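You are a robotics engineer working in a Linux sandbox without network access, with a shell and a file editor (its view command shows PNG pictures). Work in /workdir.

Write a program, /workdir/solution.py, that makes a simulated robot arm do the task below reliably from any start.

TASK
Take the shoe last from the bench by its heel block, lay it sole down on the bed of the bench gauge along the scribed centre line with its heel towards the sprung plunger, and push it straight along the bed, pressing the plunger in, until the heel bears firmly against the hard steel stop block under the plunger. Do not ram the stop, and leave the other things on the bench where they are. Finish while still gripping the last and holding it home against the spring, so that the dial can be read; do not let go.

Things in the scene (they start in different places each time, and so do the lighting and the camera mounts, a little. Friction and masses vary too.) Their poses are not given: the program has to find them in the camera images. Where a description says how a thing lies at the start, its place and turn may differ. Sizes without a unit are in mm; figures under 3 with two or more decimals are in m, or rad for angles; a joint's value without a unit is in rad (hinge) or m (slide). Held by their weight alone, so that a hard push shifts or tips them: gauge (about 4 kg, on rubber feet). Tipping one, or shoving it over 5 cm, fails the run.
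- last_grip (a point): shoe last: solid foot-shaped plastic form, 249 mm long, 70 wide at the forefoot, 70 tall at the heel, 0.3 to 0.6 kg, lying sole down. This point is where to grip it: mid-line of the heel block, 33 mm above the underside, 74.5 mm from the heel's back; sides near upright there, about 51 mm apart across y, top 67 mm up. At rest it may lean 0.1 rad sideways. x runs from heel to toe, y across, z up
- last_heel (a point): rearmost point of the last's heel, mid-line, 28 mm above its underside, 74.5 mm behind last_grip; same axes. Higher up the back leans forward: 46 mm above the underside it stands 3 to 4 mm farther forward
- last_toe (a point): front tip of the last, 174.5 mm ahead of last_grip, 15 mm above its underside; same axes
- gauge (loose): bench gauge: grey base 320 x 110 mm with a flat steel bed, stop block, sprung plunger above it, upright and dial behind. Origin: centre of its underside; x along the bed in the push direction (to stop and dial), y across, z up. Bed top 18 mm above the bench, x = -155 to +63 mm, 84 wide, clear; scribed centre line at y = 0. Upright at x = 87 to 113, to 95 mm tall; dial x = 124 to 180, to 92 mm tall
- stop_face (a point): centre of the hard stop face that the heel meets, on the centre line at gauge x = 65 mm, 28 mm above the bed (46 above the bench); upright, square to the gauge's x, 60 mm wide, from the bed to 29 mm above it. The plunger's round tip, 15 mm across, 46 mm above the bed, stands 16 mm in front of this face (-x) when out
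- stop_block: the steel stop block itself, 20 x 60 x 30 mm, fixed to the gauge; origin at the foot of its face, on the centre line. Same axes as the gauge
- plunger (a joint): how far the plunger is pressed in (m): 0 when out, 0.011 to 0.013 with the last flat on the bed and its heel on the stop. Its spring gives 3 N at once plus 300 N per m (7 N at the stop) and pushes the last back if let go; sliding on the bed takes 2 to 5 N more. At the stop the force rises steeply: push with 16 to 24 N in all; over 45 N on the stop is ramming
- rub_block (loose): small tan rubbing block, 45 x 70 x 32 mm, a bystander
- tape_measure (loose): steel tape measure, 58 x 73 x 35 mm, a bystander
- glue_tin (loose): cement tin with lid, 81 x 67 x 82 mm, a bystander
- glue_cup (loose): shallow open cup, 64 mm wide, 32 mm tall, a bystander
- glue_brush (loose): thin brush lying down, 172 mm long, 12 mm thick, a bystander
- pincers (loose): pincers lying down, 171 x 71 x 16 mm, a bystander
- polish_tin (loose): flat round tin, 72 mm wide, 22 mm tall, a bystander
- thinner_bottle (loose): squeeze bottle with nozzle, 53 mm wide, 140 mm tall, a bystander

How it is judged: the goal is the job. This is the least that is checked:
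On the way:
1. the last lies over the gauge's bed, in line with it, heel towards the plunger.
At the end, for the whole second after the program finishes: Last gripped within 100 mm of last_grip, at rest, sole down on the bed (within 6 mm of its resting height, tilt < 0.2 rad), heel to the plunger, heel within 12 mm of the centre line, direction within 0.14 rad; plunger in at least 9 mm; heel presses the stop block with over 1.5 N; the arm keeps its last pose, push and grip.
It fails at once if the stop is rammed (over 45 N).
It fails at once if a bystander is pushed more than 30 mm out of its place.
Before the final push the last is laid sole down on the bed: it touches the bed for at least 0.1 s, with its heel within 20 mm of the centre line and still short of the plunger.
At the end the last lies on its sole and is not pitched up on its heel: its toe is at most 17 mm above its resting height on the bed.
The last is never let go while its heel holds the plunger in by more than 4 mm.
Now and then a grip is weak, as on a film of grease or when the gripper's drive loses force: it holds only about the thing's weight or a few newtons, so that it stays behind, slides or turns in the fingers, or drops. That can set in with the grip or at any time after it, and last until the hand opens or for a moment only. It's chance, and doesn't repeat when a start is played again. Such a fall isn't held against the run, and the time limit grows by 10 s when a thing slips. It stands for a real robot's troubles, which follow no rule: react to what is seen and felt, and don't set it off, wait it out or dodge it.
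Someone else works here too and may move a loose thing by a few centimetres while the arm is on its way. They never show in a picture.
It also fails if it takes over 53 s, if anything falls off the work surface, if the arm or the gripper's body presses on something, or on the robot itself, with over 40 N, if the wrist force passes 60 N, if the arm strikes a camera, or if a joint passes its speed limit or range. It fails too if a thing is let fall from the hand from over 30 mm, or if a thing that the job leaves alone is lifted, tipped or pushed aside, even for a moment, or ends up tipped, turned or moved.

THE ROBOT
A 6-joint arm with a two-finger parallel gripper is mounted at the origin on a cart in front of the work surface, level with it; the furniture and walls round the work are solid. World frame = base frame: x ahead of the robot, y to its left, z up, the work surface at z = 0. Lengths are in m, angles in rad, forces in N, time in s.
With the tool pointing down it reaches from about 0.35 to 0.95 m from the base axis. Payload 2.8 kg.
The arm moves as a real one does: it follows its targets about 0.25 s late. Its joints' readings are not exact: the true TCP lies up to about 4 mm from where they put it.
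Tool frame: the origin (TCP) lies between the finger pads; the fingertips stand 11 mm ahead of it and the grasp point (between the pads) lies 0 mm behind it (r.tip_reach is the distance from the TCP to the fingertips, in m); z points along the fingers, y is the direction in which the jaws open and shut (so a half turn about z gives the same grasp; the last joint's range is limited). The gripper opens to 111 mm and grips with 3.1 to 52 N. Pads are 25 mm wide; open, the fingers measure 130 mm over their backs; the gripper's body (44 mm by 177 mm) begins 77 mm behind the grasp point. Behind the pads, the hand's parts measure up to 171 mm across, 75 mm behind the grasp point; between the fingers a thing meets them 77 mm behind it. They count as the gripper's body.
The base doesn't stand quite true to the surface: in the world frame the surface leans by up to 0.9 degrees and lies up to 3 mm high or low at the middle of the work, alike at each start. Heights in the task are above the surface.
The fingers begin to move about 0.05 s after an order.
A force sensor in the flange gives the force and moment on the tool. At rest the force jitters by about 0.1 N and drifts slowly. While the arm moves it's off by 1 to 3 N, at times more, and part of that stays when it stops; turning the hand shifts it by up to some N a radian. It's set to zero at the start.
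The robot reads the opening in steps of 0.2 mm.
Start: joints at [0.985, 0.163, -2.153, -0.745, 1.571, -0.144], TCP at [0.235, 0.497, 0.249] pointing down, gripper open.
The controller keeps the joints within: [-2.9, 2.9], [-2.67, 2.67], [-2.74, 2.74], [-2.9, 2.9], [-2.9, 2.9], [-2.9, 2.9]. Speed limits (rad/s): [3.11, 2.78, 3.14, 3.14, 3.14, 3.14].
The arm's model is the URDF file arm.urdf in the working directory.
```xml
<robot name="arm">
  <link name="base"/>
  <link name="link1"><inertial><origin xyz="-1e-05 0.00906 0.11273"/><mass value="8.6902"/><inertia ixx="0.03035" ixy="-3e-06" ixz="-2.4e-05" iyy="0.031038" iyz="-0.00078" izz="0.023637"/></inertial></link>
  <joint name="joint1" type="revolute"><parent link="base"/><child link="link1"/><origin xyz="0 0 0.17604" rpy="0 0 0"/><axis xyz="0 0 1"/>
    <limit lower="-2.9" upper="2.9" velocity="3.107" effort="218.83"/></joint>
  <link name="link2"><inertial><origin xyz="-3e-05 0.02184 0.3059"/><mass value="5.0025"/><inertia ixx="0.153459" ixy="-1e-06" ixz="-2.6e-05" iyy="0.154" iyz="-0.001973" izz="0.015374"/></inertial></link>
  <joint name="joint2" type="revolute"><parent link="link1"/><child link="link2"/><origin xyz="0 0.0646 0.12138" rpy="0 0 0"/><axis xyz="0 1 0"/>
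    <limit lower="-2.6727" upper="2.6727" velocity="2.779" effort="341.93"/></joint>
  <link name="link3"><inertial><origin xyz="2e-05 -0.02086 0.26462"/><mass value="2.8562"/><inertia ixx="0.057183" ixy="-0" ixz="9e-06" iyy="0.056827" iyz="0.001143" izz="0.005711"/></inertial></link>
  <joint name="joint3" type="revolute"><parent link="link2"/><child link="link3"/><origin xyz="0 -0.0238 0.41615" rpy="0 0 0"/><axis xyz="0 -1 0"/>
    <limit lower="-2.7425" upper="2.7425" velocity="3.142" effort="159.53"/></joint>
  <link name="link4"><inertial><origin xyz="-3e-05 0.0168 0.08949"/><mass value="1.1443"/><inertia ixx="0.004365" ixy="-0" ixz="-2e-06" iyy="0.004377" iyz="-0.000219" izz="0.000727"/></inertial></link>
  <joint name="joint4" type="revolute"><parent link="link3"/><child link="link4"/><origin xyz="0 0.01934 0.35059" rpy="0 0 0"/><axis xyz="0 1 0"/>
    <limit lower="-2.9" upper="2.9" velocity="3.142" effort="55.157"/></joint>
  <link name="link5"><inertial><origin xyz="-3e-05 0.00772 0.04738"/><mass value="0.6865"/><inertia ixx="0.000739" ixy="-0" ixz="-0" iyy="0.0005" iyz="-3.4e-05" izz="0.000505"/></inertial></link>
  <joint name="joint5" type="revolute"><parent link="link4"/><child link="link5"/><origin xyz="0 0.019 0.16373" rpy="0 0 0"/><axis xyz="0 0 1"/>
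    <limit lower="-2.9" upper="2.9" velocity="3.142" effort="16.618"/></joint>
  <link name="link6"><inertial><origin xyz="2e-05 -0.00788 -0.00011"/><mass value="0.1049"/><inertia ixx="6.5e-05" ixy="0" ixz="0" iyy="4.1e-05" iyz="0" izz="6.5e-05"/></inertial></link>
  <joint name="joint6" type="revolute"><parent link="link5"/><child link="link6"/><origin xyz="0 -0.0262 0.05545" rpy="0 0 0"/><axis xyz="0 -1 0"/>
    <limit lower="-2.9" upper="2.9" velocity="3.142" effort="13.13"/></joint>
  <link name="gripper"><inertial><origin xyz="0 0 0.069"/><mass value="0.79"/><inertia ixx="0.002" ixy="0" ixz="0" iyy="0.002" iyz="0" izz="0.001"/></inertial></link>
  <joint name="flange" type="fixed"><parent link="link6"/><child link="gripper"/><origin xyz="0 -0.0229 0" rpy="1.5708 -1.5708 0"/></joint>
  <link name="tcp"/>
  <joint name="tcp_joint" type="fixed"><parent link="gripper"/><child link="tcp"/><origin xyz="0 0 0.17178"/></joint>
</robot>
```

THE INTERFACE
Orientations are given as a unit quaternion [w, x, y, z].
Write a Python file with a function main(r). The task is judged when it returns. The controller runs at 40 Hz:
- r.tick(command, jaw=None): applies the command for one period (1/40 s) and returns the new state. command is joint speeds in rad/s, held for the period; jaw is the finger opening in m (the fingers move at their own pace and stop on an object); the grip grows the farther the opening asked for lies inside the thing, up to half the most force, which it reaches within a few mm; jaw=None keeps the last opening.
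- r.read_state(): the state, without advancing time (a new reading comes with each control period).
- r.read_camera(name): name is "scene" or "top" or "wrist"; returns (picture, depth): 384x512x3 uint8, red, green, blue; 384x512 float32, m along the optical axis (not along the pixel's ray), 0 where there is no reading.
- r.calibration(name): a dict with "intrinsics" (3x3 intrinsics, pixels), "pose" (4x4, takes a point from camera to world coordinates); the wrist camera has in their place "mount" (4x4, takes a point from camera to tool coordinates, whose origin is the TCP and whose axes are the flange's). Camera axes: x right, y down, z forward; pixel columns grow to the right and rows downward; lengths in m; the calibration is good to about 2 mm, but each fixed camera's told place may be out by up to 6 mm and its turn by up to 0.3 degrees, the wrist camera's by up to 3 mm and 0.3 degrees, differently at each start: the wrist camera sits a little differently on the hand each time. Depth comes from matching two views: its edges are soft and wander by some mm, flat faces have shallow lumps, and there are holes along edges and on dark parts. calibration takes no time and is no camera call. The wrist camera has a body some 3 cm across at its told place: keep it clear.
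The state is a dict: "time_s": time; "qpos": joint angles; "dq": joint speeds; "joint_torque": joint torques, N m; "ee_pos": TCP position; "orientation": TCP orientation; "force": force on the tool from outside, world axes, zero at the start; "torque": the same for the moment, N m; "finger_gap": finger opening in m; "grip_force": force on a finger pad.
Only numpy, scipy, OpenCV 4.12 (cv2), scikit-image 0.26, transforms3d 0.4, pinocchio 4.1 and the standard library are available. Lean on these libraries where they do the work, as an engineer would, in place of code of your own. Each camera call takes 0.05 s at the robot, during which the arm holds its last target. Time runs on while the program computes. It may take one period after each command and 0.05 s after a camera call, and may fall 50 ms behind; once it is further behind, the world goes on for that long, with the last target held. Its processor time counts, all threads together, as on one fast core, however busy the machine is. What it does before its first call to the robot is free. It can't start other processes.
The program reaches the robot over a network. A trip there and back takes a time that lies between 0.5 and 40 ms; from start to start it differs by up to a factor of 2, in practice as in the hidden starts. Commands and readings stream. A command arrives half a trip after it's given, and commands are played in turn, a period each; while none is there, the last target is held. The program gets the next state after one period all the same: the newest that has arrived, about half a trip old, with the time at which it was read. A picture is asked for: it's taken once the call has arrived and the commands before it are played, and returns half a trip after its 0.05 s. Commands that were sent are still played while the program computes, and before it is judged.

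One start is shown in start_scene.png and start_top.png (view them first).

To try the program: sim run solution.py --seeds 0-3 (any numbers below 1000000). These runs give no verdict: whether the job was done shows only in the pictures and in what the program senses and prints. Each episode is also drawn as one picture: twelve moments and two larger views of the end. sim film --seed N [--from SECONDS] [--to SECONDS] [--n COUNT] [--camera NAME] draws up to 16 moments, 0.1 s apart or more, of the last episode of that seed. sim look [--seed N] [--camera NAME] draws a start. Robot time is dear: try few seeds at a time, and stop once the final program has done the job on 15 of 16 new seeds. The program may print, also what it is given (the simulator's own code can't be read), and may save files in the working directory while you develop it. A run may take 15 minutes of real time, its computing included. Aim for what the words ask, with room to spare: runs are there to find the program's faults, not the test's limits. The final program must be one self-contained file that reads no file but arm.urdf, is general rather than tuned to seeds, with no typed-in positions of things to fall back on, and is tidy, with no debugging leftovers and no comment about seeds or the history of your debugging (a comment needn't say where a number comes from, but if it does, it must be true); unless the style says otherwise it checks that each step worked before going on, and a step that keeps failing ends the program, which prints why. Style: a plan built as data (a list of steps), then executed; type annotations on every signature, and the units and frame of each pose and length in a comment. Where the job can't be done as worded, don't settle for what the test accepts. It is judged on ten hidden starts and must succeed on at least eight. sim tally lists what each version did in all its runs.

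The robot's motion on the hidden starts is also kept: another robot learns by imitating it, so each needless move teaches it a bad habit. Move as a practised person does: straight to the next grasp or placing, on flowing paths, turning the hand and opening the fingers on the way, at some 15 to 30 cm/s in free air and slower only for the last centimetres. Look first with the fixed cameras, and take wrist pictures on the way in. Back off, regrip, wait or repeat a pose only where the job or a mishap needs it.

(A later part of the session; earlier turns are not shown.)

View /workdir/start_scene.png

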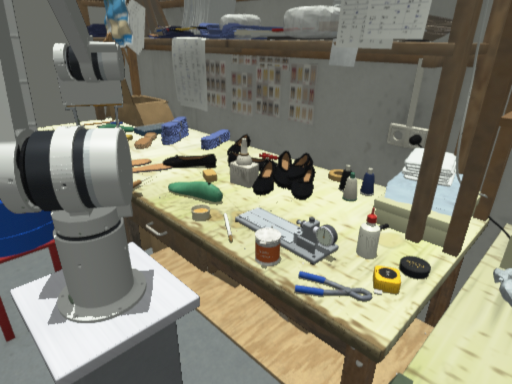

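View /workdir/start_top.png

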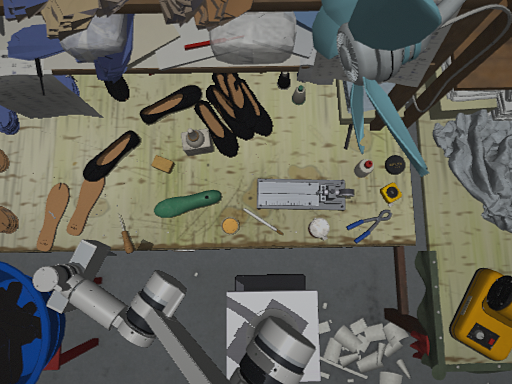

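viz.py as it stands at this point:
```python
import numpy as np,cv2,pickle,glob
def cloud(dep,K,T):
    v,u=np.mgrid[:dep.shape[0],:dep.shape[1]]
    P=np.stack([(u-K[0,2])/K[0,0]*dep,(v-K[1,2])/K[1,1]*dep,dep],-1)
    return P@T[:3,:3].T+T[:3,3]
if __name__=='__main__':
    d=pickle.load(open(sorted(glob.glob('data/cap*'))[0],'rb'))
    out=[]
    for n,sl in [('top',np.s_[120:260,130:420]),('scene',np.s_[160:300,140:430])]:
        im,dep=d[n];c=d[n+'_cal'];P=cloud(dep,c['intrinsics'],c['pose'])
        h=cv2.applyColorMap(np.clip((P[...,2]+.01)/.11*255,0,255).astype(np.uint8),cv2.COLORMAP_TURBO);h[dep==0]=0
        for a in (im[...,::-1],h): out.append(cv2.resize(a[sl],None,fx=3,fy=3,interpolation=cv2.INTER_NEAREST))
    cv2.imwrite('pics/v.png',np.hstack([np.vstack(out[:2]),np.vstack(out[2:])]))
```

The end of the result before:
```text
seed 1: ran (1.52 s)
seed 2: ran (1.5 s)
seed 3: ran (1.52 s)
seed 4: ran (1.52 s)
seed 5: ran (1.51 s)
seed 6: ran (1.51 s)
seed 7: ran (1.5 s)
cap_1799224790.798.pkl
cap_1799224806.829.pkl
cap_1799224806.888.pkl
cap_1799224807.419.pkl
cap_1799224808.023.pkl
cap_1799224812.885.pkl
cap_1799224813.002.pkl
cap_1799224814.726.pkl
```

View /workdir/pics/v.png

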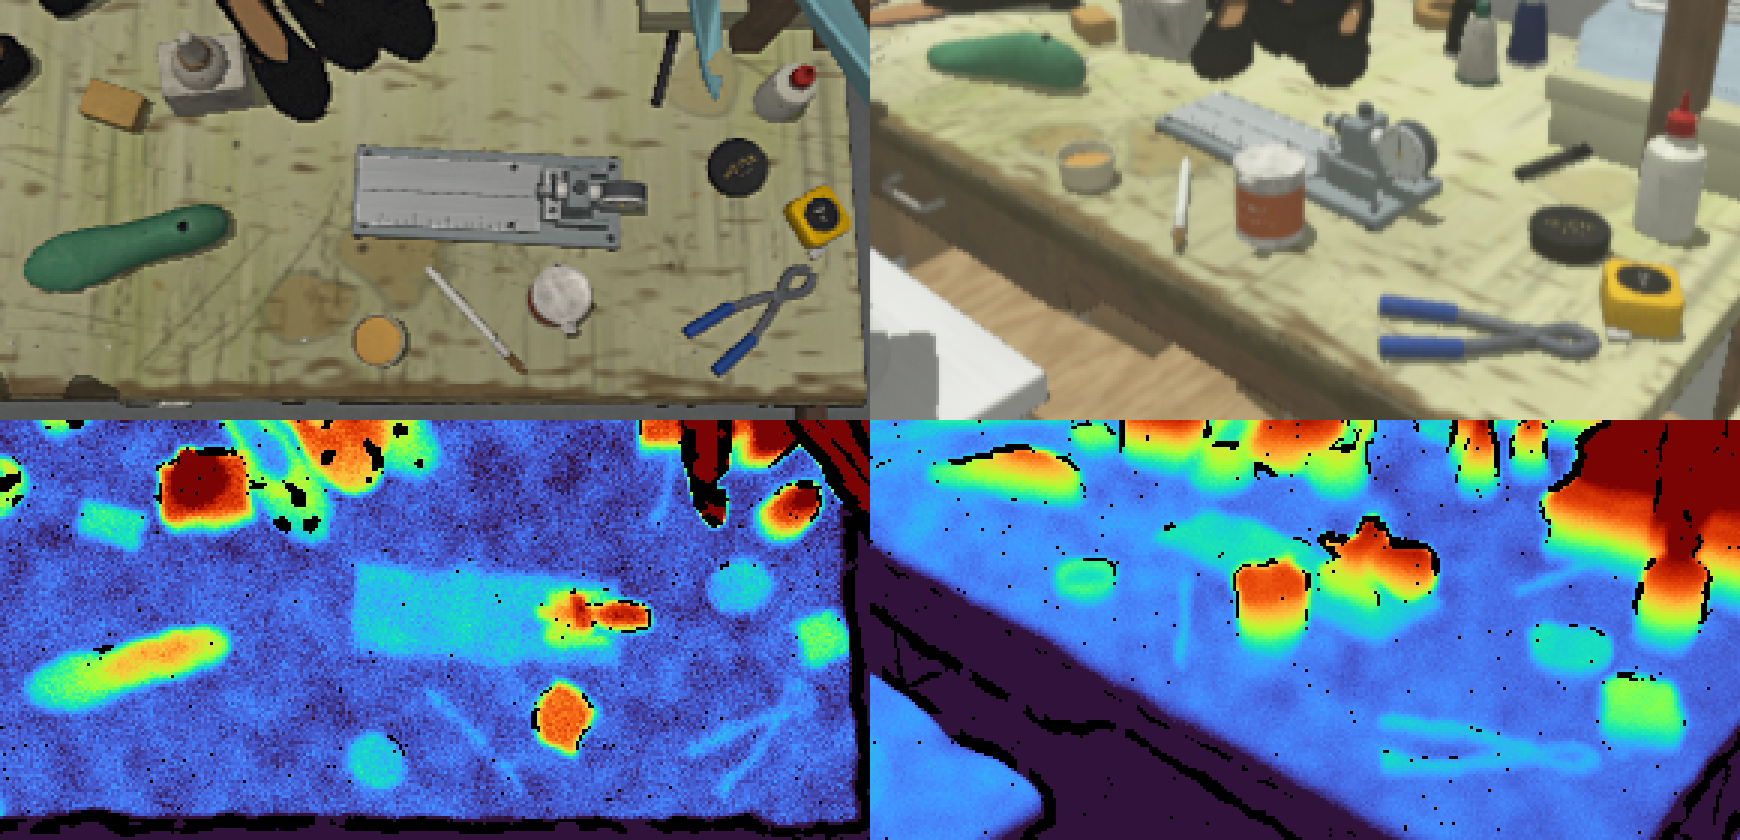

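```bash
cd /workdir; cat > per0.py <<'E'
import numpy as np,cv2,pickle,glob,time
from viz import cloud
def plane(P,ok):
    m=ok&(P[...,0]>.4)&(P[...,0]<.85)&(abs(P[...,1])<.5)&(abs(P[...,2])<.04)
    Q=P[m][::5];A=np.c_[Q[:,:2],np.ones(len(Q))];c=np.array([0,0,np.median(Q[:,2])])
    for t in (.015,.008,.005,.005):
        k=abs(A@c-Q[:,2])<t;c=np.linalg.lstsq(A[k],Q[k,2],rcond=None)[0]
    return c
def gh(x,y):
    h=np.zeros_like(x);a=abs(y)
    h[(abs(x)<.16)&(a<.055)]=.015
    h[(x>.065)&(x<.115)&(a<.03)]=.06
    h[(x>.113)&(x<.18)&(a<.012)]=.07
    return h
def find(d,n='top'):
    im,dep=d[n];c=d[n+'_cal'];P=cloud(dep,c['intrinsics'],c['pose']);ok=dep>0
    pl=plane(P,ok);h=P[...,2]-P[...,:2]@pl[:2]-pl[2]
    hsv=cv2.cvtColor(im,cv2.COLOR_RGB2HSV)
    g=(hsv[...,0]>60)&(hsv[...,0]<90)&(hsv[...,1]>70)&ok&(h>.005)&(h<.09)&(P[...,0]>.3)&(P[...,0]<.9)
    k,lab,st,_=cv2.connectedComponentsWithStats(g.astype(np.uint8));g=lab==1+st[1:,4].argmax()
    Q=P[g][:,:2];m=Q.mean(0);ax=np.linalg.svd(Q-m,full_matrices=False)[2][0];s=(Q-m)@ax
    if (s*h[g]).sum()>0:ax=-ax;s=-s
    grip=m+ax*(s.min()+.0745);last=np.r_[grip,np.arctan2(ax[1],ax[0])]
    R=.004;k=ok&(h<.12)&(h>-.02)&(P[...,0]>.3)&(P[...,0]<1)&(abs(P[...,1])<.6)
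    ij=((P[k][:,:2]-[.3,-.6])/R).astype(int);H=np.zeros((176,301),np.float32);N=H.copy();np.add.at(H,tuple(ij.T),h[k]);np.add.at(N,tuple(ij.T),1)
    H=cv2.blur(H,(3,3))/np.maximum(cv2.blur(N,(3,3)),1e-3);H=np.clip(H,0,.04)
    X,Y=np.mgrid[-50:51,-50:51]*R;best=(9e9,)
    for th in np.radians(np.arange(-180,180,3)):
        x=X*np.cos(th)+Y*np.sin(th);y=-X*np.sin(th)+Y*np.cos(th)
        r=cv2.matchTemplate(H,np.clip(gh(x,y),0,.04).astype(np.float32),cv2.TM_SQDIFF,mask=((x>-.18)&(x<.18)&(abs(y)<.075)).astype(np.float32))
        i=np.unravel_index(r.argmin(),r.shape)
        if r[i]<best[0]:best=(r[i],.3+(i[0]+50.5)*R,-.6+(i[1]+50.5)*R,th)
    return pl,last,np.array(best[1:]),np.ptp(s),best[0]
if __name__=='__main__':
  for f in sorted(glob.glob('data/cap*')):
    d=pickle.load(open(f,'rb'));np.set_printoptions(precision=4,suppress=True)
    print(*find(d));print('   ',*find(d,'scene'))
E
python per0.py
```

```text
[-0.0057  0.0011  0.0045] [0.4902 0.3028 1.8215] [ 0.546  -0.078  -1.6232] 0.2478133797381265 0.12955523
    [-0.0092  0.007   0.0129] [0.4718 0.2982 1.8854] [ 0.546  -0.078  -1.6755] 0.22849287838239868 0.40184316
[-0.0034  0.0033 -0.0007] [0.4353 0.2691 1.4452] [ 0.59   -0.05   -1.2566] 0.24502143388061481 0.11925118
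    [-0.003   0.0065  0.0075] [0.4228 0.2552 1.5826] [ 0.594 -0.058 -1.309] 0.2058869601663173 0.2563808
[-0.0093 -0.0027  0.0049] [0.4755 0.2493 1.7454] [ 0.566  -0.07   -1.6232] 0.24872159748775108 0.14281428
    [ 0.0002 -0.0013  0.0025] [0.4605 0.2492 1.7885] [ 0.558  -0.066  -1.6232] 0.24214476113181416 0.3145604
[-0.0082  0.0011 -0.0003] [0.4409 0.2619 1.1591] [ 0.522   0.014  -1.5708] 0.2469035701523677 0.10802134
    [-0.0055  0.0024  0.0088] [0.4282 0.2583 1.2413] [ 0.522   0.018  -1.6232] 0.2284440136554047 0.26501238
[-0.0061  0.0021  0.0082] [0.4457 0.2983 1.0226] [ 0.578  -0.166  -1.5708] 0.24449925198543654 0.16396359
    [-0.0022  0.0064  0.0047] [ 0.4771  0.3695 -2.1143] [ 0.57   -0.158  -1.6232] 0.23546395950378285 0.24355924
[-0.0034 -0.0016  0.0038] [0.4762 0.28   1.3581] [ 0.586  -0.074  -1.4661] 0.24191609622134141 0.16063045
    [-0.0026  0.0042  0.0101] [0.4629 0.2814 1.4406] [ 0.586  -0.066  -1.5184] 0.24293600226654677 0.29233325
[-0.0075  0.0013  0.0032] [0.4261 0.2841 1.5479] [ 0.598  -0.09   -1.2566] 0.2439147703412533 0.15042035
    [-0.0044 -0.0009  0.0064] [0.4111 0.2818 1.6441] [ 0.598 -0.086 -1.309] 0.23517616306687833 0.26185358
[0.0003 0.0023 0.0016] [0.46   0.3019 1.9297] [ 0.534  -0.01   -1.5184] 0.24496859666173515 0.15671706
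    [-0.0032  0.0037  0.0029] [0.4485 0.2962 1.9998] [ 0.53   -0.01   -1.5708] 0.23246890609491513 0.29302862
```

```bash
cd /workdir; (sed -n '1,5p' viz.py; sed -e '/^if __name__/,$d' -e '/from viz/d' per0.py; cat <<'E'
import pinocchio as pin
M=pin.buildModelFromUrdf('arm.urdf');D=M.createData();F=M.getFrameId('tcp')
def Rz(a): return np.array([[np.cos(a),np.sin(a),0],[np.sin(a),-np.cos(a),0],[0,0,-1]])
def ik(q,p):
    for _ in range(3):
        J=pin.computeFrameJacobian(M,D,q,F,pin.LOCAL_WORLD_ALIGNED);pin.framesForwardKinematics(M,D,q);T=D.oMf[F]
        q=q+np.linalg.solve(J,np.r_[p[:3]-T.translation,pin.log3(Rz(p[3])@T.rotation.T)])
    return q
def main(r):
    L=[];PI=[]
    d={'top':r.read_camera('top'),'top_cal':r.calibration('top')}
    pl,last,g,_,_=find(d);print(pl,last,g)
    s=r.read_state();S={'q':s['qpos'].copy()};pin.framesForwardKinematics(M,D,S['q']);T=D.oMf[F];S['p']=np.r_[T.translation,np.arctan2(T.rotation[1,0],T.rotation[0,0])]
    def step(p,jaw=None):
        q=ik(S['q'],p);s=r.tick((q-S['q'])*40,jaw);S['q']=q;S['p']=p;L.append((p.copy(),q,s));return s
    def pic(n,tag):
        a=r.read_state();x=r.read_camera(n);PI.append((n,tag,x,r.calibration(n),a,r.read_state(),len(L)))
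    def go(p,T,pics=()):
        p0=S['p'].copy();n=int(T*40)
        for i in range(1,n+1):
            u=i/n;step(p0+(np.array(p)-p0)*u**3*(10-15*u+6*u*u))
            if any(int(k*n)==i for k in pics):pic('wrist','mov')
    def wait(T,jaw=None):
        for i in range(int(T*40)):step(S['p'],jaw)
    def al(tag):
        for n in('wrist','top','scene'):pic(n,tag)
    pic('top','start');pic('scene','start')
    go([*last[:2],.14,last[2]],2,(.5,.75));wait(.6);al('above')
    go([*last[:2],.08,last[2]],.8,(.7,));wait(.5);pic('wrist','low')
    go([*last[:2],.035,last[2]],.8);wait(.5);pic('wrist','at');wait(1.2,0.);pic('wrist','closed')
    go([*last[:2],.12,last[2]],.8);wait(.5);al('lift')
    u=np.array([np.cos(g[2]),np.sin(g[2])]);yaw=g[2]+np.pi
    a=g[:2]+u*(.065-.0745-.045)
    go([*a,.12,yaw],2,(.4,.6,.8));wait(.6);al('over')
    go([*a,.08,yaw],.6);wait(.5);al('over2');f0=L[-1][2]['force']
    for i in range(200):
        s=step(S['p']-[0,0,.01/40,0])
        if s['force'][2]-f0[2]>5:break
    wait(.8);al('laid')
    for i in range(500):
        s=step(S['p']+np.r_[u,0,0]*(.008 if i<100 else .004)/40)
        if -(s['force']-f0)[:2]@u>17:break
    wait(1.5);al('home')
    pickle.dump((L,PI,pl,last,g),open('/workdir/data/ex1.pkl','wb'))
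E
) > ex1.py; sim run ex1.py --seeds 0-0; ls pics
```

```text
seed 0: ran (29.53 s, 0.47 s of it while the program computed)
  peaks (forces smoothed over 0.04 s; joint_speed as a share of its limit): {'wrist_N': 25.24, 'joint_speed': 0.35}
  printed:
    [-0.00594839  0.00068249  0.00457573] [0.48990523 0.30530238 1.82600457] [ 0.546     -0.078     -1.6231562]
seed 0 drawn, picture: /workdir/pics/film_9_0.png
1 run
film_9_0.png
look_1.png
look_2.png
look_3.png
look_4.png
look_5.png
look_6.png
m.png
v.png
```

```bash
cd /workdir; python -c "import matplotlib" ; cat > v2.py <<'E'
import numpy as np,cv2,pickle
np.set_printoptions(precision=4,suppress=True,linewidth=200)
L,PI,pl,last,g=pickle.load(open('data/ex1.pkl','rb'))
W=[p for p in PI if p[0]=='wrist']
ims=[]
for p in W:
    print(p[1],p[4]['time_s'],p[5]['time_s'],L[min(p[6],len(L)-1)][2]['time_s'],p[5]['ee_pos'])
    im=p[2][0][...,::-1].copy();cv2.putText(im,p[1],(5,20),0,.7,(0,0,255),2);ims.append(im)
while len(ims)%4:ims.append(ims[0]*0)
cv2.imwrite('pics/v.png',np.vstack([np.hstack(ims[i:i+4]) for i in range(0,len(ims),4)]))
for i in range(0,len(L),8):
    p,q,s=L[i];print(i,'%.3f'%s['time_s'],p,(s['ee_pos']-p[:3])*1000,s['force'].round(1),s['torque'].round(2),'%.4f %.1f'%(s['finger_gap'],s['grip_force']))
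E
python v2.py
```

View /workdir/pics/v.png

View /workdir/pics/film_9_0.png

```text
mov 1.5917 1.6583 1.6833 [0.3191 0.4366 0.2171]
mov 2.1583 2.225 2.25 [0.4264 0.3503 0.1651]
above 3.325 3.3917 3.55 [0.4902 0.3056 0.1406]
mov 4.075 4.1417 4.1667 [0.4943 0.3073 0.1177]
low 4.8917 4.9583 4.9833 [0.4907 0.3057 0.0813]
at 6.2583 6.325 6.35 [0.4904 0.3055 0.036 ]
closed 7.525 7.5917 7.6167 [0.4905 0.3056 0.0356]
lift 8.8917 8.9583 9.1167 [0.4897 0.3052 0.119 ]
mov 9.8917 9.9583 9.9833 [0.5017 0.2471 0.1206]
mov 10.3583 10.425 10.45 [0.5219 0.1377 0.1209]
mov 10.825 10.9 10.925 [0.5381 0.0283 0.1216]
over 11.9 11.9667 12.125 [ 0.5494 -0.0235  0.1206]
over2 13.2 13.2667 13.425 [ 0.55   -0.0238  0.0817]
laid 17.125 17.1917 17.35 [ 0.5512 -0.024   0.0533]
home 27.95 28.0167 27.95 [ 0.5494 -0.0659  0.0533]
0 0.617 [0.2349 0.4968 0.2488 1.129 ] [ 0.0085 -0.002  -0.0048] [ 0.1 -0.1  0.2] [-0. -0. -0.] 0.1110 0.0
8 0.817 [0.238  0.4945 0.2475 1.1373] [-3.0361  2.2827  1.2921] [-0.1 -0.2 -0.1] [-0.01 -0.   -0.01] 0.1110 0.0
16 1.017 [0.2522 0.4838 0.2414 1.1764] [-15.9111  13.201    8.1604] [-0.2  0.5  0. ] [0.03 0.03 0.  ] 0.1110 0.0
24 1.217 [0.2808 0.4624 0.2292 1.2545] [-32.522   25.6843  17.0391] [ 0.1  0.7 -0.5] [ 0.01  0.03 -0.  ] 0.1110 0.0
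32 1.417 [0.3214 0.4319 0.2119 1.3655] [-48.4168  38.3333  24.4789] [-1.7  0.7 -0.9] [ 0.03  0.06 -0.  ] 0.1110 0.0
40 1.683 [0.3684 0.3966 0.1919 1.4938] [-43.7611  36.0286  22.9447] [-2.1  0.3 -0.2] [0.01 0.07 0.01] 0.1110 0.0
48 1.883 [0.4144 0.362  0.1722 1.6196] [-53.009   42.5873  26.1598] [-1.9  0.2 -0.4] [0.02 0.1  0.  ] 0.1110 0.0
56 2.083 [0.4524 0.3334 0.156  1.7236] [-51.7194  40.2194  24.5319] [-2.6  0.1  0.1] [0.01 0.08 0.01] 0.1110 0.0
64 2.350 [0.4775 0.3146 0.1453 1.792 ] [-31.0555  20.1326  10.5048] [-2.5 -0.6 -0.9] [-0.05  0.06  0.01] 0.1110 0.0
72 2.550 [0.4884 0.3064 0.1406 1.8219] [-21.0194  12.5699   6.9085] [-3.3 -0.3 -0.1] [-0.02  0.09  0.  ] 0.1110 0.0
80 2.750 [0.4899 0.3053 0.14   1.826 ] [-8.5428  3.3676  1.5762] [-3.4 -0.1 -0.7] [-0.03  0.12 -0.  ] 0.1110 0.0
88 2.950 [0.4899 0.3053 0.14   1.826 ] [-1.8298  0.7354  0.7003] [-3.2 -0.2  0.1] [-0.02  0.11  0.  ] 0.1110 0.0
96 3.150 [0.4899 0.3053 0.14   1.826 ] [-0.1876  0.4203  0.827 ] [-3.2 -0.5 -0.7] [-0.02  0.11  0.  ] 0.1110 0.0
104 3.550 [0.4899 0.3053 0.14   1.826 ] [0.3926 0.223  0.6039] [-3.7 -0.4 -0. ] [-0.01  0.13  0.  ] 0.1110 0.0
112 3.750 [0.4899 0.3053 0.1316 1.826 ] [0.5328 0.2459 8.9115] [-3.7 -0.2 -0.5] [-0.02  0.13  0.  ] 0.1110 0.0
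120 3.950 [0.4899 0.3053 0.1065 1.826 ] [ 2.617   1.1786 30.1293] [-3.9 -0.2  0.2] [-0.02  0.15  0.01] 0.1110 0.0
128 4.217 [0.4899 0.3053 0.0844 1.826 ] [ 3.8879  1.74   23.1183] [-2.9 -1.   0.6] [-0.02  0.11  0.01] 0.1110 0.0
136 4.417 [0.4899 0.3053 0.08   1.826 ] [1.7692 0.7903 9.5082] [-4.   0.1 -0.1] [-0.    0.12  0.  ] 0.1110 0.0
144 4.617 [0.4899 0.3053 0.08   1.826 ] [0.9262 0.4251 2.3012] [-3.9 -0.6 -0.1] [-0.02  0.13  0.01] 0.1110 0.0
152 4.817 [0.4899 0.3053 0.08   1.826 ] [0.9979 0.4557 1.6918] [-3.7 -0.3 -0. ] [-0.02  0.14  0.01] 0.1110 0.0
160 5.083 [0.4899 0.3053 0.0787 1.826 ] [0.6568 0.2951 2.2101] [-3.6 -0.4 -0. ] [-0.02  0.13  0.  ] 0.1110 0.0
168 5.283 [0.4899 0.3053 0.0652 1.826 ] [ 0.8541  0.3965 14.7078] [-3.4 -0.7  0.1] [-0.02  0.13  0.01] 0.1110 0.0
176 5.483 [0.4899 0.3053 0.0451 1.826 ] [ 0.8794  0.3986 24.7654] [-3.6 -0.8  0.3] [-0.01  0.12  0.01] 0.1110 0.0
184 5.683 [0.4899 0.3053 0.0353 1.826 ] [-1.4433 -0.6351 13.908 ] [-3.1 -0.3  0.5] [-0.03  0.12  0.01] 0.1110 0.0
192 5.883 [0.4899 0.3053 0.035  1.826 ] [-3.281  -1.456   0.7259] [-3.4 -0.9 -0. ] [-0.02  0.13  0.  ] 0.1110 0.0
200 6.083 [0.4899 0.3053 0.035  1.826 ] [-0.2205 -0.0912  1.0137] [-3.6  0.2 -0.5] [-0.01  0.12  0.  ] 0.1110 0.0
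208 6.350 [0.4899 0.3053 0.035  1.826 ] [0.469  0.2186 0.8796] [-3.4 -0.2 -0.1] [-0.01  0.11  0.  ] 0.1110 0.0
216 6.550 [0.4899 0.3053 0.035  1.826 ] [0.4803 0.2191 0.5772] [-3.5 -0.4 -0.1] [-0.01  0.12  0.01] 0.0966 0.0
224 6.750 [0.4899 0.3053 0.035  1.826 ] [0.5124 0.2346 0.5493] [-3.3 -0.1  0.1] [-0.01  0.12  0.  ] 0.0722 0.0
232 6.950 [0.4899 0.3053 0.035  1.826 ] [0.5515 0.2555 0.5528] [-3.4  0.3 -0.3] [ 0.13  0.06 -0.01] 0.0513 25.7
240 7.150 [0.4899 0.3053 0.035  1.826 ] [0.5504 0.2607 0.5563] [-3.5  0.2 -0.5] [ 0.11  0.05 -0.02] 0.0513 25.7
248 7.350 [0.4899 0.3053 0.035  1.826 ] [0.5542 0.2677 0.5599] [-3.3  0.5 -0.2] [ 0.11  0.05 -0.02] 0.0513 25.7
256 7.617 [0.4899 0.3053 0.035  1.826 ] [0.5477 0.2687 0.5369] [-3.4  0.3 -0.2] [ 0.11  0.05 -0.02] 0.0513 25.7
264 7.817 [0.4899 0.3053 0.0468 1.826 ] [  0.557    0.2713 -11.2609] [-3.3  0.4 -0.3] [ 0.11  0.06 -0.01] 0.0513 25.7
272 8.017 [0.4899 0.3053 0.0825 1.826 ] [ -0.176   -0.0979 -42.9192] [-4.2 -1.3 -6.4] [-0.27  0.18  0.06] 0.0513 25.6
280 8.217 [0.4899 0.3053 0.1138 1.826 ] [  3.122    1.3863 -41.7502] [-4.2  0.4 -4.6] [-0.11  0.08 -0.  ] 0.0511 26.0
288 8.417 [0.4899 0.3053 0.12   1.826 ] [  3.1025   1.3855 -14.4107] [-3.9 -0.6 -3.8] [-0.13  0.11 -0.  ] 0.0510 26.0
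296 8.617 [0.4899 0.3053 0.12   1.826 ] [ 1.0869  0.484  -2.1225] [-3.5 -1.2 -4.9] [-0.14  0.08  0.01] 0.0510 26.0
304 8.817 [0.4899 0.3053 0.12   1.826 ] [-0.2256 -0.101  -1.8555] [-3.6 -0.1 -5.2] [-0.11  0.08  0.01] 0.0510 26.0
312 9.217 [0.49   0.3046 0.12   1.8253] [-0.157   0.7138  0.0013] [-3.8 -0.8 -4.7] [-0.12  0.12  0.01] 0.0510 26.0
320 9.417 [0.4919 0.2944 0.12   1.8158] [-1.4946 10.2549  0.287 ] [-3.9 -0.5 -4.9] [-0.12  0.13  0.01] 0.0510 26.0
328 9.617 [0.4968 0.2668 0.12   1.79  ] [-2.3674 31.0866  1.8734] [-2.2  0.5 -4.1] [-0.01  0.02 -0.  ] 0.0510 26.0
336 9.817 [0.5049 0.2215 0.12   1.7476] [-8.0814 52.5793  0.662 ] [-3.2  0.8 -5. ] [0.   0.13 0.01] 0.0510 26.0
344 10.083 [0.5152 0.1639 0.12   1.6938] [-8.4893 56.4043  0.8418] [-2.9  0.4 -4.4] [-0.15  0.1  -0.01] 0.0510 26.0
352 10.283 [0.5262 0.1027 0.12   1.6366] [-11.7762  74.9341   0.7846] [-3.8  0.3 -4.8] [-0.01  0.12  0.  ] 0.0510 26.0
360 10.550 [0.5361 0.0475 0.12   1.5849] [-8.1343 56.4195  1.0373] [-2.  -0.8 -3.8] [-0.2   0.07 -0.  ] 0.0510 26.0
368 10.750 [0.5435 0.0063 0.12   1.5464] [-9.1648 54.5938  0.979 ] [-2.8 -0.9 -3.7] [-0.09  0.08  0.01] 0.0510 26.0
376 11.025 [ 0.5476 -0.0167  0.12    1.5249] [-4.3782 24.15    4.3695] [-1.9 -1.2 -3.8] [-0.21  0.1   0.01] 0.0510 26.0
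384 11.225 [ 0.5488 -0.0234  0.12    1.5186] [-1.7812 12.4882  2.4388] [-2.1  0.3 -4.4] [-0.08  0.1   0.01] 0.0510 26.0
392 11.425 [ 0.5489 -0.0236  0.12    1.5184] [-0.1931  2.8481  0.6503] [-1.9  0.1 -5. ] [0.04 0.09 0.01] 0.0510 26.0
400 11.625 [ 0.5489 -0.0236  0.12    1.5184] [0.4021 0.6492 0.7288] [-2.4  1.1 -3.9] [0.11 0.1  0.01] 0.0510 26.0
408 11.825 [ 0.5489 -0.0236  0.12    1.5184] [0.501  0.201  0.6244] [-1.9  1.1 -4. ] [0.12 0.09 0.  ] 0.0510 26.0
416 12.225 [ 0.5489 -0.0236  0.1174  1.5184] [ 0.5159 -0.0665  3.1297] [-2.   1.3 -4.3] [0.12 0.09 0.01] 0.0510 26.0
424 12.425 [ 0.5489 -0.0236  0.0969  1.5184] [-0.3191  0.0534 20.7719] [-2.9  1.1 -4.2] [0.12 0.17 0.01] 0.0510 26.0
432 12.625 [ 0.5489 -0.0236  0.0806  1.5184] [ 3.0858 -0.588  23.8085] [-2.1  0.6 -2. ] [ 0.18  0.01 -0.03] 0.0510 26.0
440 12.825 [ 0.5489 -0.0236  0.08    1.5184] [ 2.0942 -0.401   5.047 ] [-1.5  0.2 -2.1] [ 0.21 -0.03 -0.04] 0.0510 26.0
448 13.025 [ 0.5489 -0.0236  0.08    1.5184] [ 1.1276 -0.1971  1.5339] [-2.5  0.5 -1.7] [0.36 0.24 0.08] 0.0510 26.0
456 13.425 [ 0.5489 -0.0236  0.0798  1.5184] [ 0.9746 -0.187   1.2032] [-1.9  0.3 -1.2] [ 0.2  -0.04 -0.04] 0.0510 26.0
464 13.625 [ 0.5489 -0.0236  0.0777  1.5184] [ 0.8049 -0.1588  2.7403] [-2.2 -0.1 -1.7] [ 0.19  0.01 -0.03] 0.0510 26.0
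472 13.825 [ 0.5489 -0.0236  0.0757  1.5184] [ 0.9244 -0.1856  3.2537] [-2.1 -0.  -1.2] [ 0.17  0.04 -0.01] 0.0510 26.0
480 14.025 [ 0.5489 -0.0236  0.0737  1.5184] [ 0.1859 -0.0465  2.8007] [-2.3  0.1 -1.1] [ 0.16  0.06 -0.01] 0.0510 26.0
488 14.225 [ 0.5489 -0.0236  0.0717  1.5184] [ 0.196  -0.0507  2.8669] [-2.2  0.3 -1. ] [0.13 0.09 0.01] 0.0510 26.0
496 14.425 [ 0.5489 -0.0236  0.0697  1.5184] [ 0.1801 -0.0501  2.8822] [-2.1 -0.5 -1. ] [ 0.12  0.08 -0.  ] 0.0510 25.8
504 14.625 [ 0.5489 -0.0236  0.0677  1.5184] [ 0.1415 -0.0475  2.8718] [-2.1 -0.8 -1.2] [0.09 0.09 0.01] 0.0510 25.8
512 14.825 [ 0.5489 -0.0236  0.0657  1.5184] [ 0.068  -0.0325  2.8284] [-2.1 -0.3 -0.8] [0.1  0.06 0.  ] 0.0510 25.8
520 15.025 [ 0.5489 -0.0236  0.0637  1.5184] [-0.0189 -0.0188  2.7841] [-2.2 -0.5 -0.9] [ 0.09  0.07 -0.  ] 0.0508 25.9
528 15.225 [ 0.5489 -0.0236  0.0617  1.5184] [-0.1249 -0.0007  2.729 ] [-2.2 -0.6 -0.1] [0.07 0.08 0.  ] 0.0508 25.9
536 15.425 [ 0.5489 -0.0236  0.0597  1.5184] [-0.2543  0.0187  2.6694] [-1.8 -0.9 -0.4] [0.05 0.09 0.01] 0.0508 25.9
544 15.625 [ 0.5489 -0.0236  0.0577  1.5184] [-0.4044  0.0496  2.5833] [-1.3 -0.7 -0.4] [ 0.03  0.06 -0.  ] 0.0508 25.9
552 15.825 [ 0.5489 -0.0236  0.0557  1.5184] [-0.5697  0.0789  2.5088] [-2.1 -0.8 -0.7] [0.01 0.09 0.  ] 0.0508 25.9
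560 16.025 [ 0.5489 -0.0236  0.0537  1.5184] [-0.0509 -0.0045  2.706 ] [-2.8 -0.4 -0.1] [0.15 0.28 0.09] 0.0508 25.9
568 16.225 [ 0.5489 -0.0236  0.0517  1.5184] [ 0.4555 -0.1135  3.0228] [-2.6 -0.6  0.1] [0.07 0.25 0.08] 0.0508 25.9
576 16.425 [ 0.5489 -0.0236  0.0507  1.5184] [ 1.249  -0.263   2.8312] [-5.8 -0.3  9.9] [0.15 0.79 0.09] 0.0508 26.2
584 16.625 [ 0.5489 -0.0236  0.0507  1.5184] [ 2.2328 -0.4319  2.5658] [-6.9  1.1 17. ] [0.35 1.09 0.09] 0.0508 26.3
592 16.825 [ 0.5489 -0.0236  0.0507  1.5184] [ 2.3584 -0.4589  2.532 ] [-7.6  1.  17.8] [0.32 1.23 0.09] 0.0508 26.4
600 17.025 [ 0.5489 -0.0236  0.0507  1.5184] [ 2.3842 -0.4635  2.5285] [-7.6  0.9 17.8] [0.33 1.21 0.1 ] 0.0508 26.4
608 17.425 [ 0.5488 -0.0244  0.0507  1.5184] [2.4206 0.3354 2.5224] [-7.6  0.9 17.9] [0.33 1.23 0.09] 0.0508 26.4
616 17.625 [ 0.5487 -0.026   0.0507  1.5184] [2.521  1.933  2.5356] [-6.8  1.  16.7] [0.34 1.03 0.06] 0.0508 26.3
624 17.825 [ 0.5486 -0.0276  0.0507  1.5184] [2.6274 2.4411 2.5754] [-1.8  5.2 14.5] [ 1.14 -0.06  0.03] 0.0508 26.2
632 18.025 [ 0.5486 -0.0292  0.0507  1.5184] [2.6299 2.4732 2.5668] [-1.5  5.1 14.8] [ 1.12 -0.09  0.03] 0.0508 26.2
640 18.225 [ 0.5485 -0.0308  0.0507  1.5184] [2.6364 2.4669 2.5671] [-1.9  4.6 14.3] [ 1.12 -0.08  0.02] 0.0508 26.2
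648 18.425 [ 0.5484 -0.0324  0.0507  1.5184] [2.6374 2.4631 2.5667] [-1.9  4.8 14.8] [ 1.11 -0.08  0.03] 0.0508 26.2
656 18.625 [ 0.5483 -0.034   0.0507  1.5184] [2.632  2.457  2.5685] [-1.9  5.3 14. ] [ 1.12 -0.09  0.03] 0.0508 26.2
664 18.825 [ 0.5482 -0.0356  0.0507  1.5184] [2.6174 2.4445 2.5615] [-1.8  5.3 14.2] [ 1.12 -0.08  0.03] 0.0508 26.2
672 19.025 [ 0.5481 -0.0372  0.0507  1.5184] [2.61   2.4445 2.5725] [-1.5  4.6 14.1] [ 1.1  -0.11  0.03] 0.0508 26.2
680 19.225 [ 0.5481 -0.0388  0.0507  1.5184] [2.5858 2.4432 2.5692] [-1.5  5.3 14.6] [ 1.12 -0.11  0.03] 0.0508 26.2
688 19.425 [ 0.548  -0.0404  0.0507  1.5184] [2.5573 2.4356 2.5625] [-1.7  5.1 14. ] [ 1.1  -0.1   0.03] 0.0508 26.2
696 19.625 [ 0.5479 -0.0419  0.0507  1.5184] [2.5289 2.4392 2.5625] [-1.2  5.5 14.3] [ 1.12 -0.11  0.03] 0.0508 26.2
704 19.825 [ 0.5478 -0.0435  0.0507  1.5184] [2.7603 2.2434 2.678 ] [-2.   3.7  9.3] [ 0.87 -0.03  0.02] 0.0508 26.1
712 20.025 [ 0.5478 -0.0443  0.0507  1.5184] [2.7041 1.4494 2.6818] [-1.8  3.9  9.1] [ 0.86 -0.03  0.01] 0.0508 26.1
720 20.225 [ 0.5477 -0.0451  0.0507  1.5184] [2.6873 1.1745 2.6933] [-2.   3.9  8.5] [ 0.85 -0.03  0.01] 0.0508 26.1
728 20.425 [ 0.5477 -0.0459  0.0507  1.5184] [2.6701 1.129  2.6971] [-1.6  3.3  8. ] [ 0.82 -0.03  0.01] 0.0508 26.1
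736 20.625 [ 0.5476 -0.0467  0.0507  1.5184] [2.661  1.1168 2.7005] [-1.4  3.6  7.7] [ 0.82 -0.03  0.02] 0.0508 26.1
744 20.825 [ 0.5476 -0.0475  0.0507  1.5184] [2.6607 1.0992 2.7114] [-1.8  3.3  8. ] [ 0.81 -0.02  0.01] 0.0508 26.1
752 21.025 [ 0.5476 -0.0483  0.0507  1.5184] [2.6563 1.0925 2.722 ] [-1.9  3.7  7.5] [ 0.8  -0.01  0.01] 0.0508 26.1
760 21.225 [ 0.5475 -0.0491  0.0507  1.5184] [2.6436 1.0757 2.7293] [-1.5  3.2  7.5] [ 0.78 -0.    0.01] 0.0508 26.1
768 21.425 [ 0.5475 -0.0499  0.0507  1.5184] [2.6369 1.07   2.7355] [-1.6  3.8  7.1] [ 0.78 -0.01 -0.  ] 0.0508 26.0
776 21.625 [ 0.5474 -0.0507  0.0507  1.5184] [2.6318 1.0567 2.7425] [-1.8  3.4  6.4] [ 0.76 -0.01  0.  ] 0.0508 26.0
784 21.825 [ 0.5474 -0.0515  0.0507  1.5184] [2.6834 1.1013 2.5853] [-2.8  4.8 12.8] [1.03 0.26 0.03] 0.0508 26.2
792 22.025 [ 0.5473 -0.0523  0.0507  1.5184] [2.8342 1.163  2.6064] [-2.   4.6 11.2] [0.98 0.   0.02] 0.0508 26.1
800 22.225 [ 0.5473 -0.0531  0.0507  1.5184] [2.8437 1.122  2.6277] [-1.8  4.4 10.2] [ 0.94 -0.05  0.02] 0.0508 26.1
808 22.425 [ 0.5473 -0.0539  0.0507  1.5184] [2.8407 1.1077 2.6436] [-1.5  4.5 10.1] [ 0.93 -0.06  0.01] 0.0508 26.1
816 22.625 [ 0.5472 -0.0547  0.0507  1.5184] [2.8263 1.143  2.6482] [-1.5  4.8  9.5] [ 1.09 -0.09  0.02] 0.0508 26.1
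824 22.825 [ 0.5472 -0.0555  0.0507  1.5184] [2.8399 1.5047 2.645 ] [-1.4  7.5  9. ] [ 1.49 -0.08  0.02] 0.0508 26.1
832 23.025 [ 0.5471 -0.0563  0.0507  1.5184] [2.831  1.6895 2.6385] [-1.   7.2  9. ] [ 1.56 -0.21  0.04] 0.0508 26.1
840 23.225 [ 0.5471 -0.0571  0.0507  1.5184] [2.8053 1.7363 2.645 ] [-1.2  7.8  8.9] [ 1.6  -0.23  0.05] 0.0508 26.1
848 23.425 [ 0.5471 -0.0579  0.0507  1.5184] [2.7727 1.7628 2.6458] [-0.5  7.7  8.8] [ 1.65 -0.28  0.07] 0.0508 26.1
856 23.625 [ 0.547  -0.0587  0.0507  1.5184] [2.7311 1.8024 2.6414] [-0.2  7.6  8.5] [ 1.68 -0.32  0.08] 0.0508 26.1
864 23.825 [ 0.547  -0.0595  0.0507  1.5184] [2.7047 1.8455 2.6477] [0.1 8.  8.7] [ 1.72 -0.37  0.1 ] 0.0508 26.1
872 24.025 [ 0.5469 -0.0603  0.0507  1.5184] [2.6999 2.0248 2.6467] [-0.   8.4  8.2] [ 1.75 -0.38  0.11] 0.0508 26.1
880 24.225 [ 0.5469 -0.0611  0.0507  1.5184] [2.662  2.0651 2.6483] [0.8 8.3 8.6] [ 1.79 -0.45  0.12] 0.0508 26.1
888 24.425 [ 0.5468 -0.0619  0.0507  1.5184] [2.6894 2.0624 2.662 ] [-1.6  7.7  7.4] [1.75 0.02 0.1 ] 0.0508 26.1
896 24.625 [ 0.5468 -0.0627  0.0507  1.5184] [2.7887 1.9685 2.7259] [-0.3  8.2  4.3] [ 1.76 -0.26  0.08] 0.0508 26.0
904 24.825 [ 0.5468 -0.0635  0.0507  1.5184] [2.781  1.9845 2.7429] [-0.6  8.6  3.1] [ 1.77 -0.29  0.08] 0.0508 26.0
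912 25.025 [ 0.5467 -0.0643  0.0507  1.5184] [2.8816 2.0608 2.5867] [-2.3  9.8 10.5] [2.09 0.09 0.07] 0.0508 26.1
920 25.225 [ 0.5467 -0.0651  0.0507  1.5184] [2.9404 2.3271 2.5961] [-0.9  9.9  9.1] [ 2.11 -0.24  0.05] 0.0508 26.1
928 25.425 [ 0.5466 -0.0659  0.0507  1.5184] [2.9108 2.3922 2.6033] [-0.5 10.2  8.9] [ 2.14 -0.32  0.06] 0.0508 26.1
936 25.625 [ 0.5466 -0.0667  0.0507  1.5184] [2.8716 2.4641 2.6047] [-0.3 10.1  9.3] [ 2.18 -0.37  0.07] 0.0508 26.1
944 25.825 [ 0.5465 -0.0675  0.0507  1.5184] [2.8397 2.5365 2.6042] [-0.2 10.4  9.3] [ 2.21 -0.42  0.09] 0.0508 26.1
952 26.025 [ 0.5465 -0.0683  0.0507  1.5184] [2.8414 2.8424 2.6014] [-0.6 12.4 10.1] [ 2.58 -0.33  0.11] 0.0508 26.1
960 26.225 [ 0.5465 -0.0691  0.0507  1.5184] [2.8922 3.4899 2.5875] [-1.4 15.3 10.9] [ 3.17 -0.11  0.07] 0.0508 26.1
968 26.425 [ 0.5464 -0.0699  0.0507  1.5184] [2.9466 4.1679 2.5752] [-2.5 17.9 11.4] [3.76 0.08 0.03] 0.0508 26.2
976 26.625 [ 0.5464 -0.07    0.0507  1.5184] [2.9682 4.1613 2.562 ] [-3.4 20.6 12.3] [ 4.34  0.28 -0.01] 0.0508 26.2
984 26.825 [ 0.5464 -0.07    0.0507  1.5184] [2.9798 4.1335 2.5626] [-3.9 21.6 12.4] [ 4.52  0.35 -0.04] 0.0508 26.2
992 27.025 [ 0.5464 -0.07    0.0507  1.5184] [2.9757 4.1254 2.5625] [-4.1 21.7 12.5] [ 4.54  0.37 -0.04] 0.0508 26.2
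1000 27.225 [ 0.5464 -0.07    0.0507  1.5184] [2.9725 4.1239 2.5589] [-4.2 22.  12.5] [ 4.56  0.37 -0.04] 0.0508 26.2
1008 27.425 [ 0.5464 -0.07    0.0507  1.5184] [2.9759 4.1282 2.5617] [-3.9 22.  12.4] [ 4.55  0.37 -0.04] 0.0508 26.2
1016 27.625 [ 0.5464 -0.07    0.0507  1.5184] [2.9763 4.119  2.5641] [-3.8 21.8 12.6] [ 4.56  0.36 -0.04] 0.0508 26.2
1024 27.825 [ 0.5464 -0.07    0.0507  1.5184] [2.9774 4.126  2.5637] [-4.  21.9 12.5] [ 4.55  0.37 -0.04] 0.0508 26.2
Traceback (most recent call last):
  File "<string>", line 1, in <module>
    import matplotlib
ModuleNotFoundError: No module named 'matplotlib'
```

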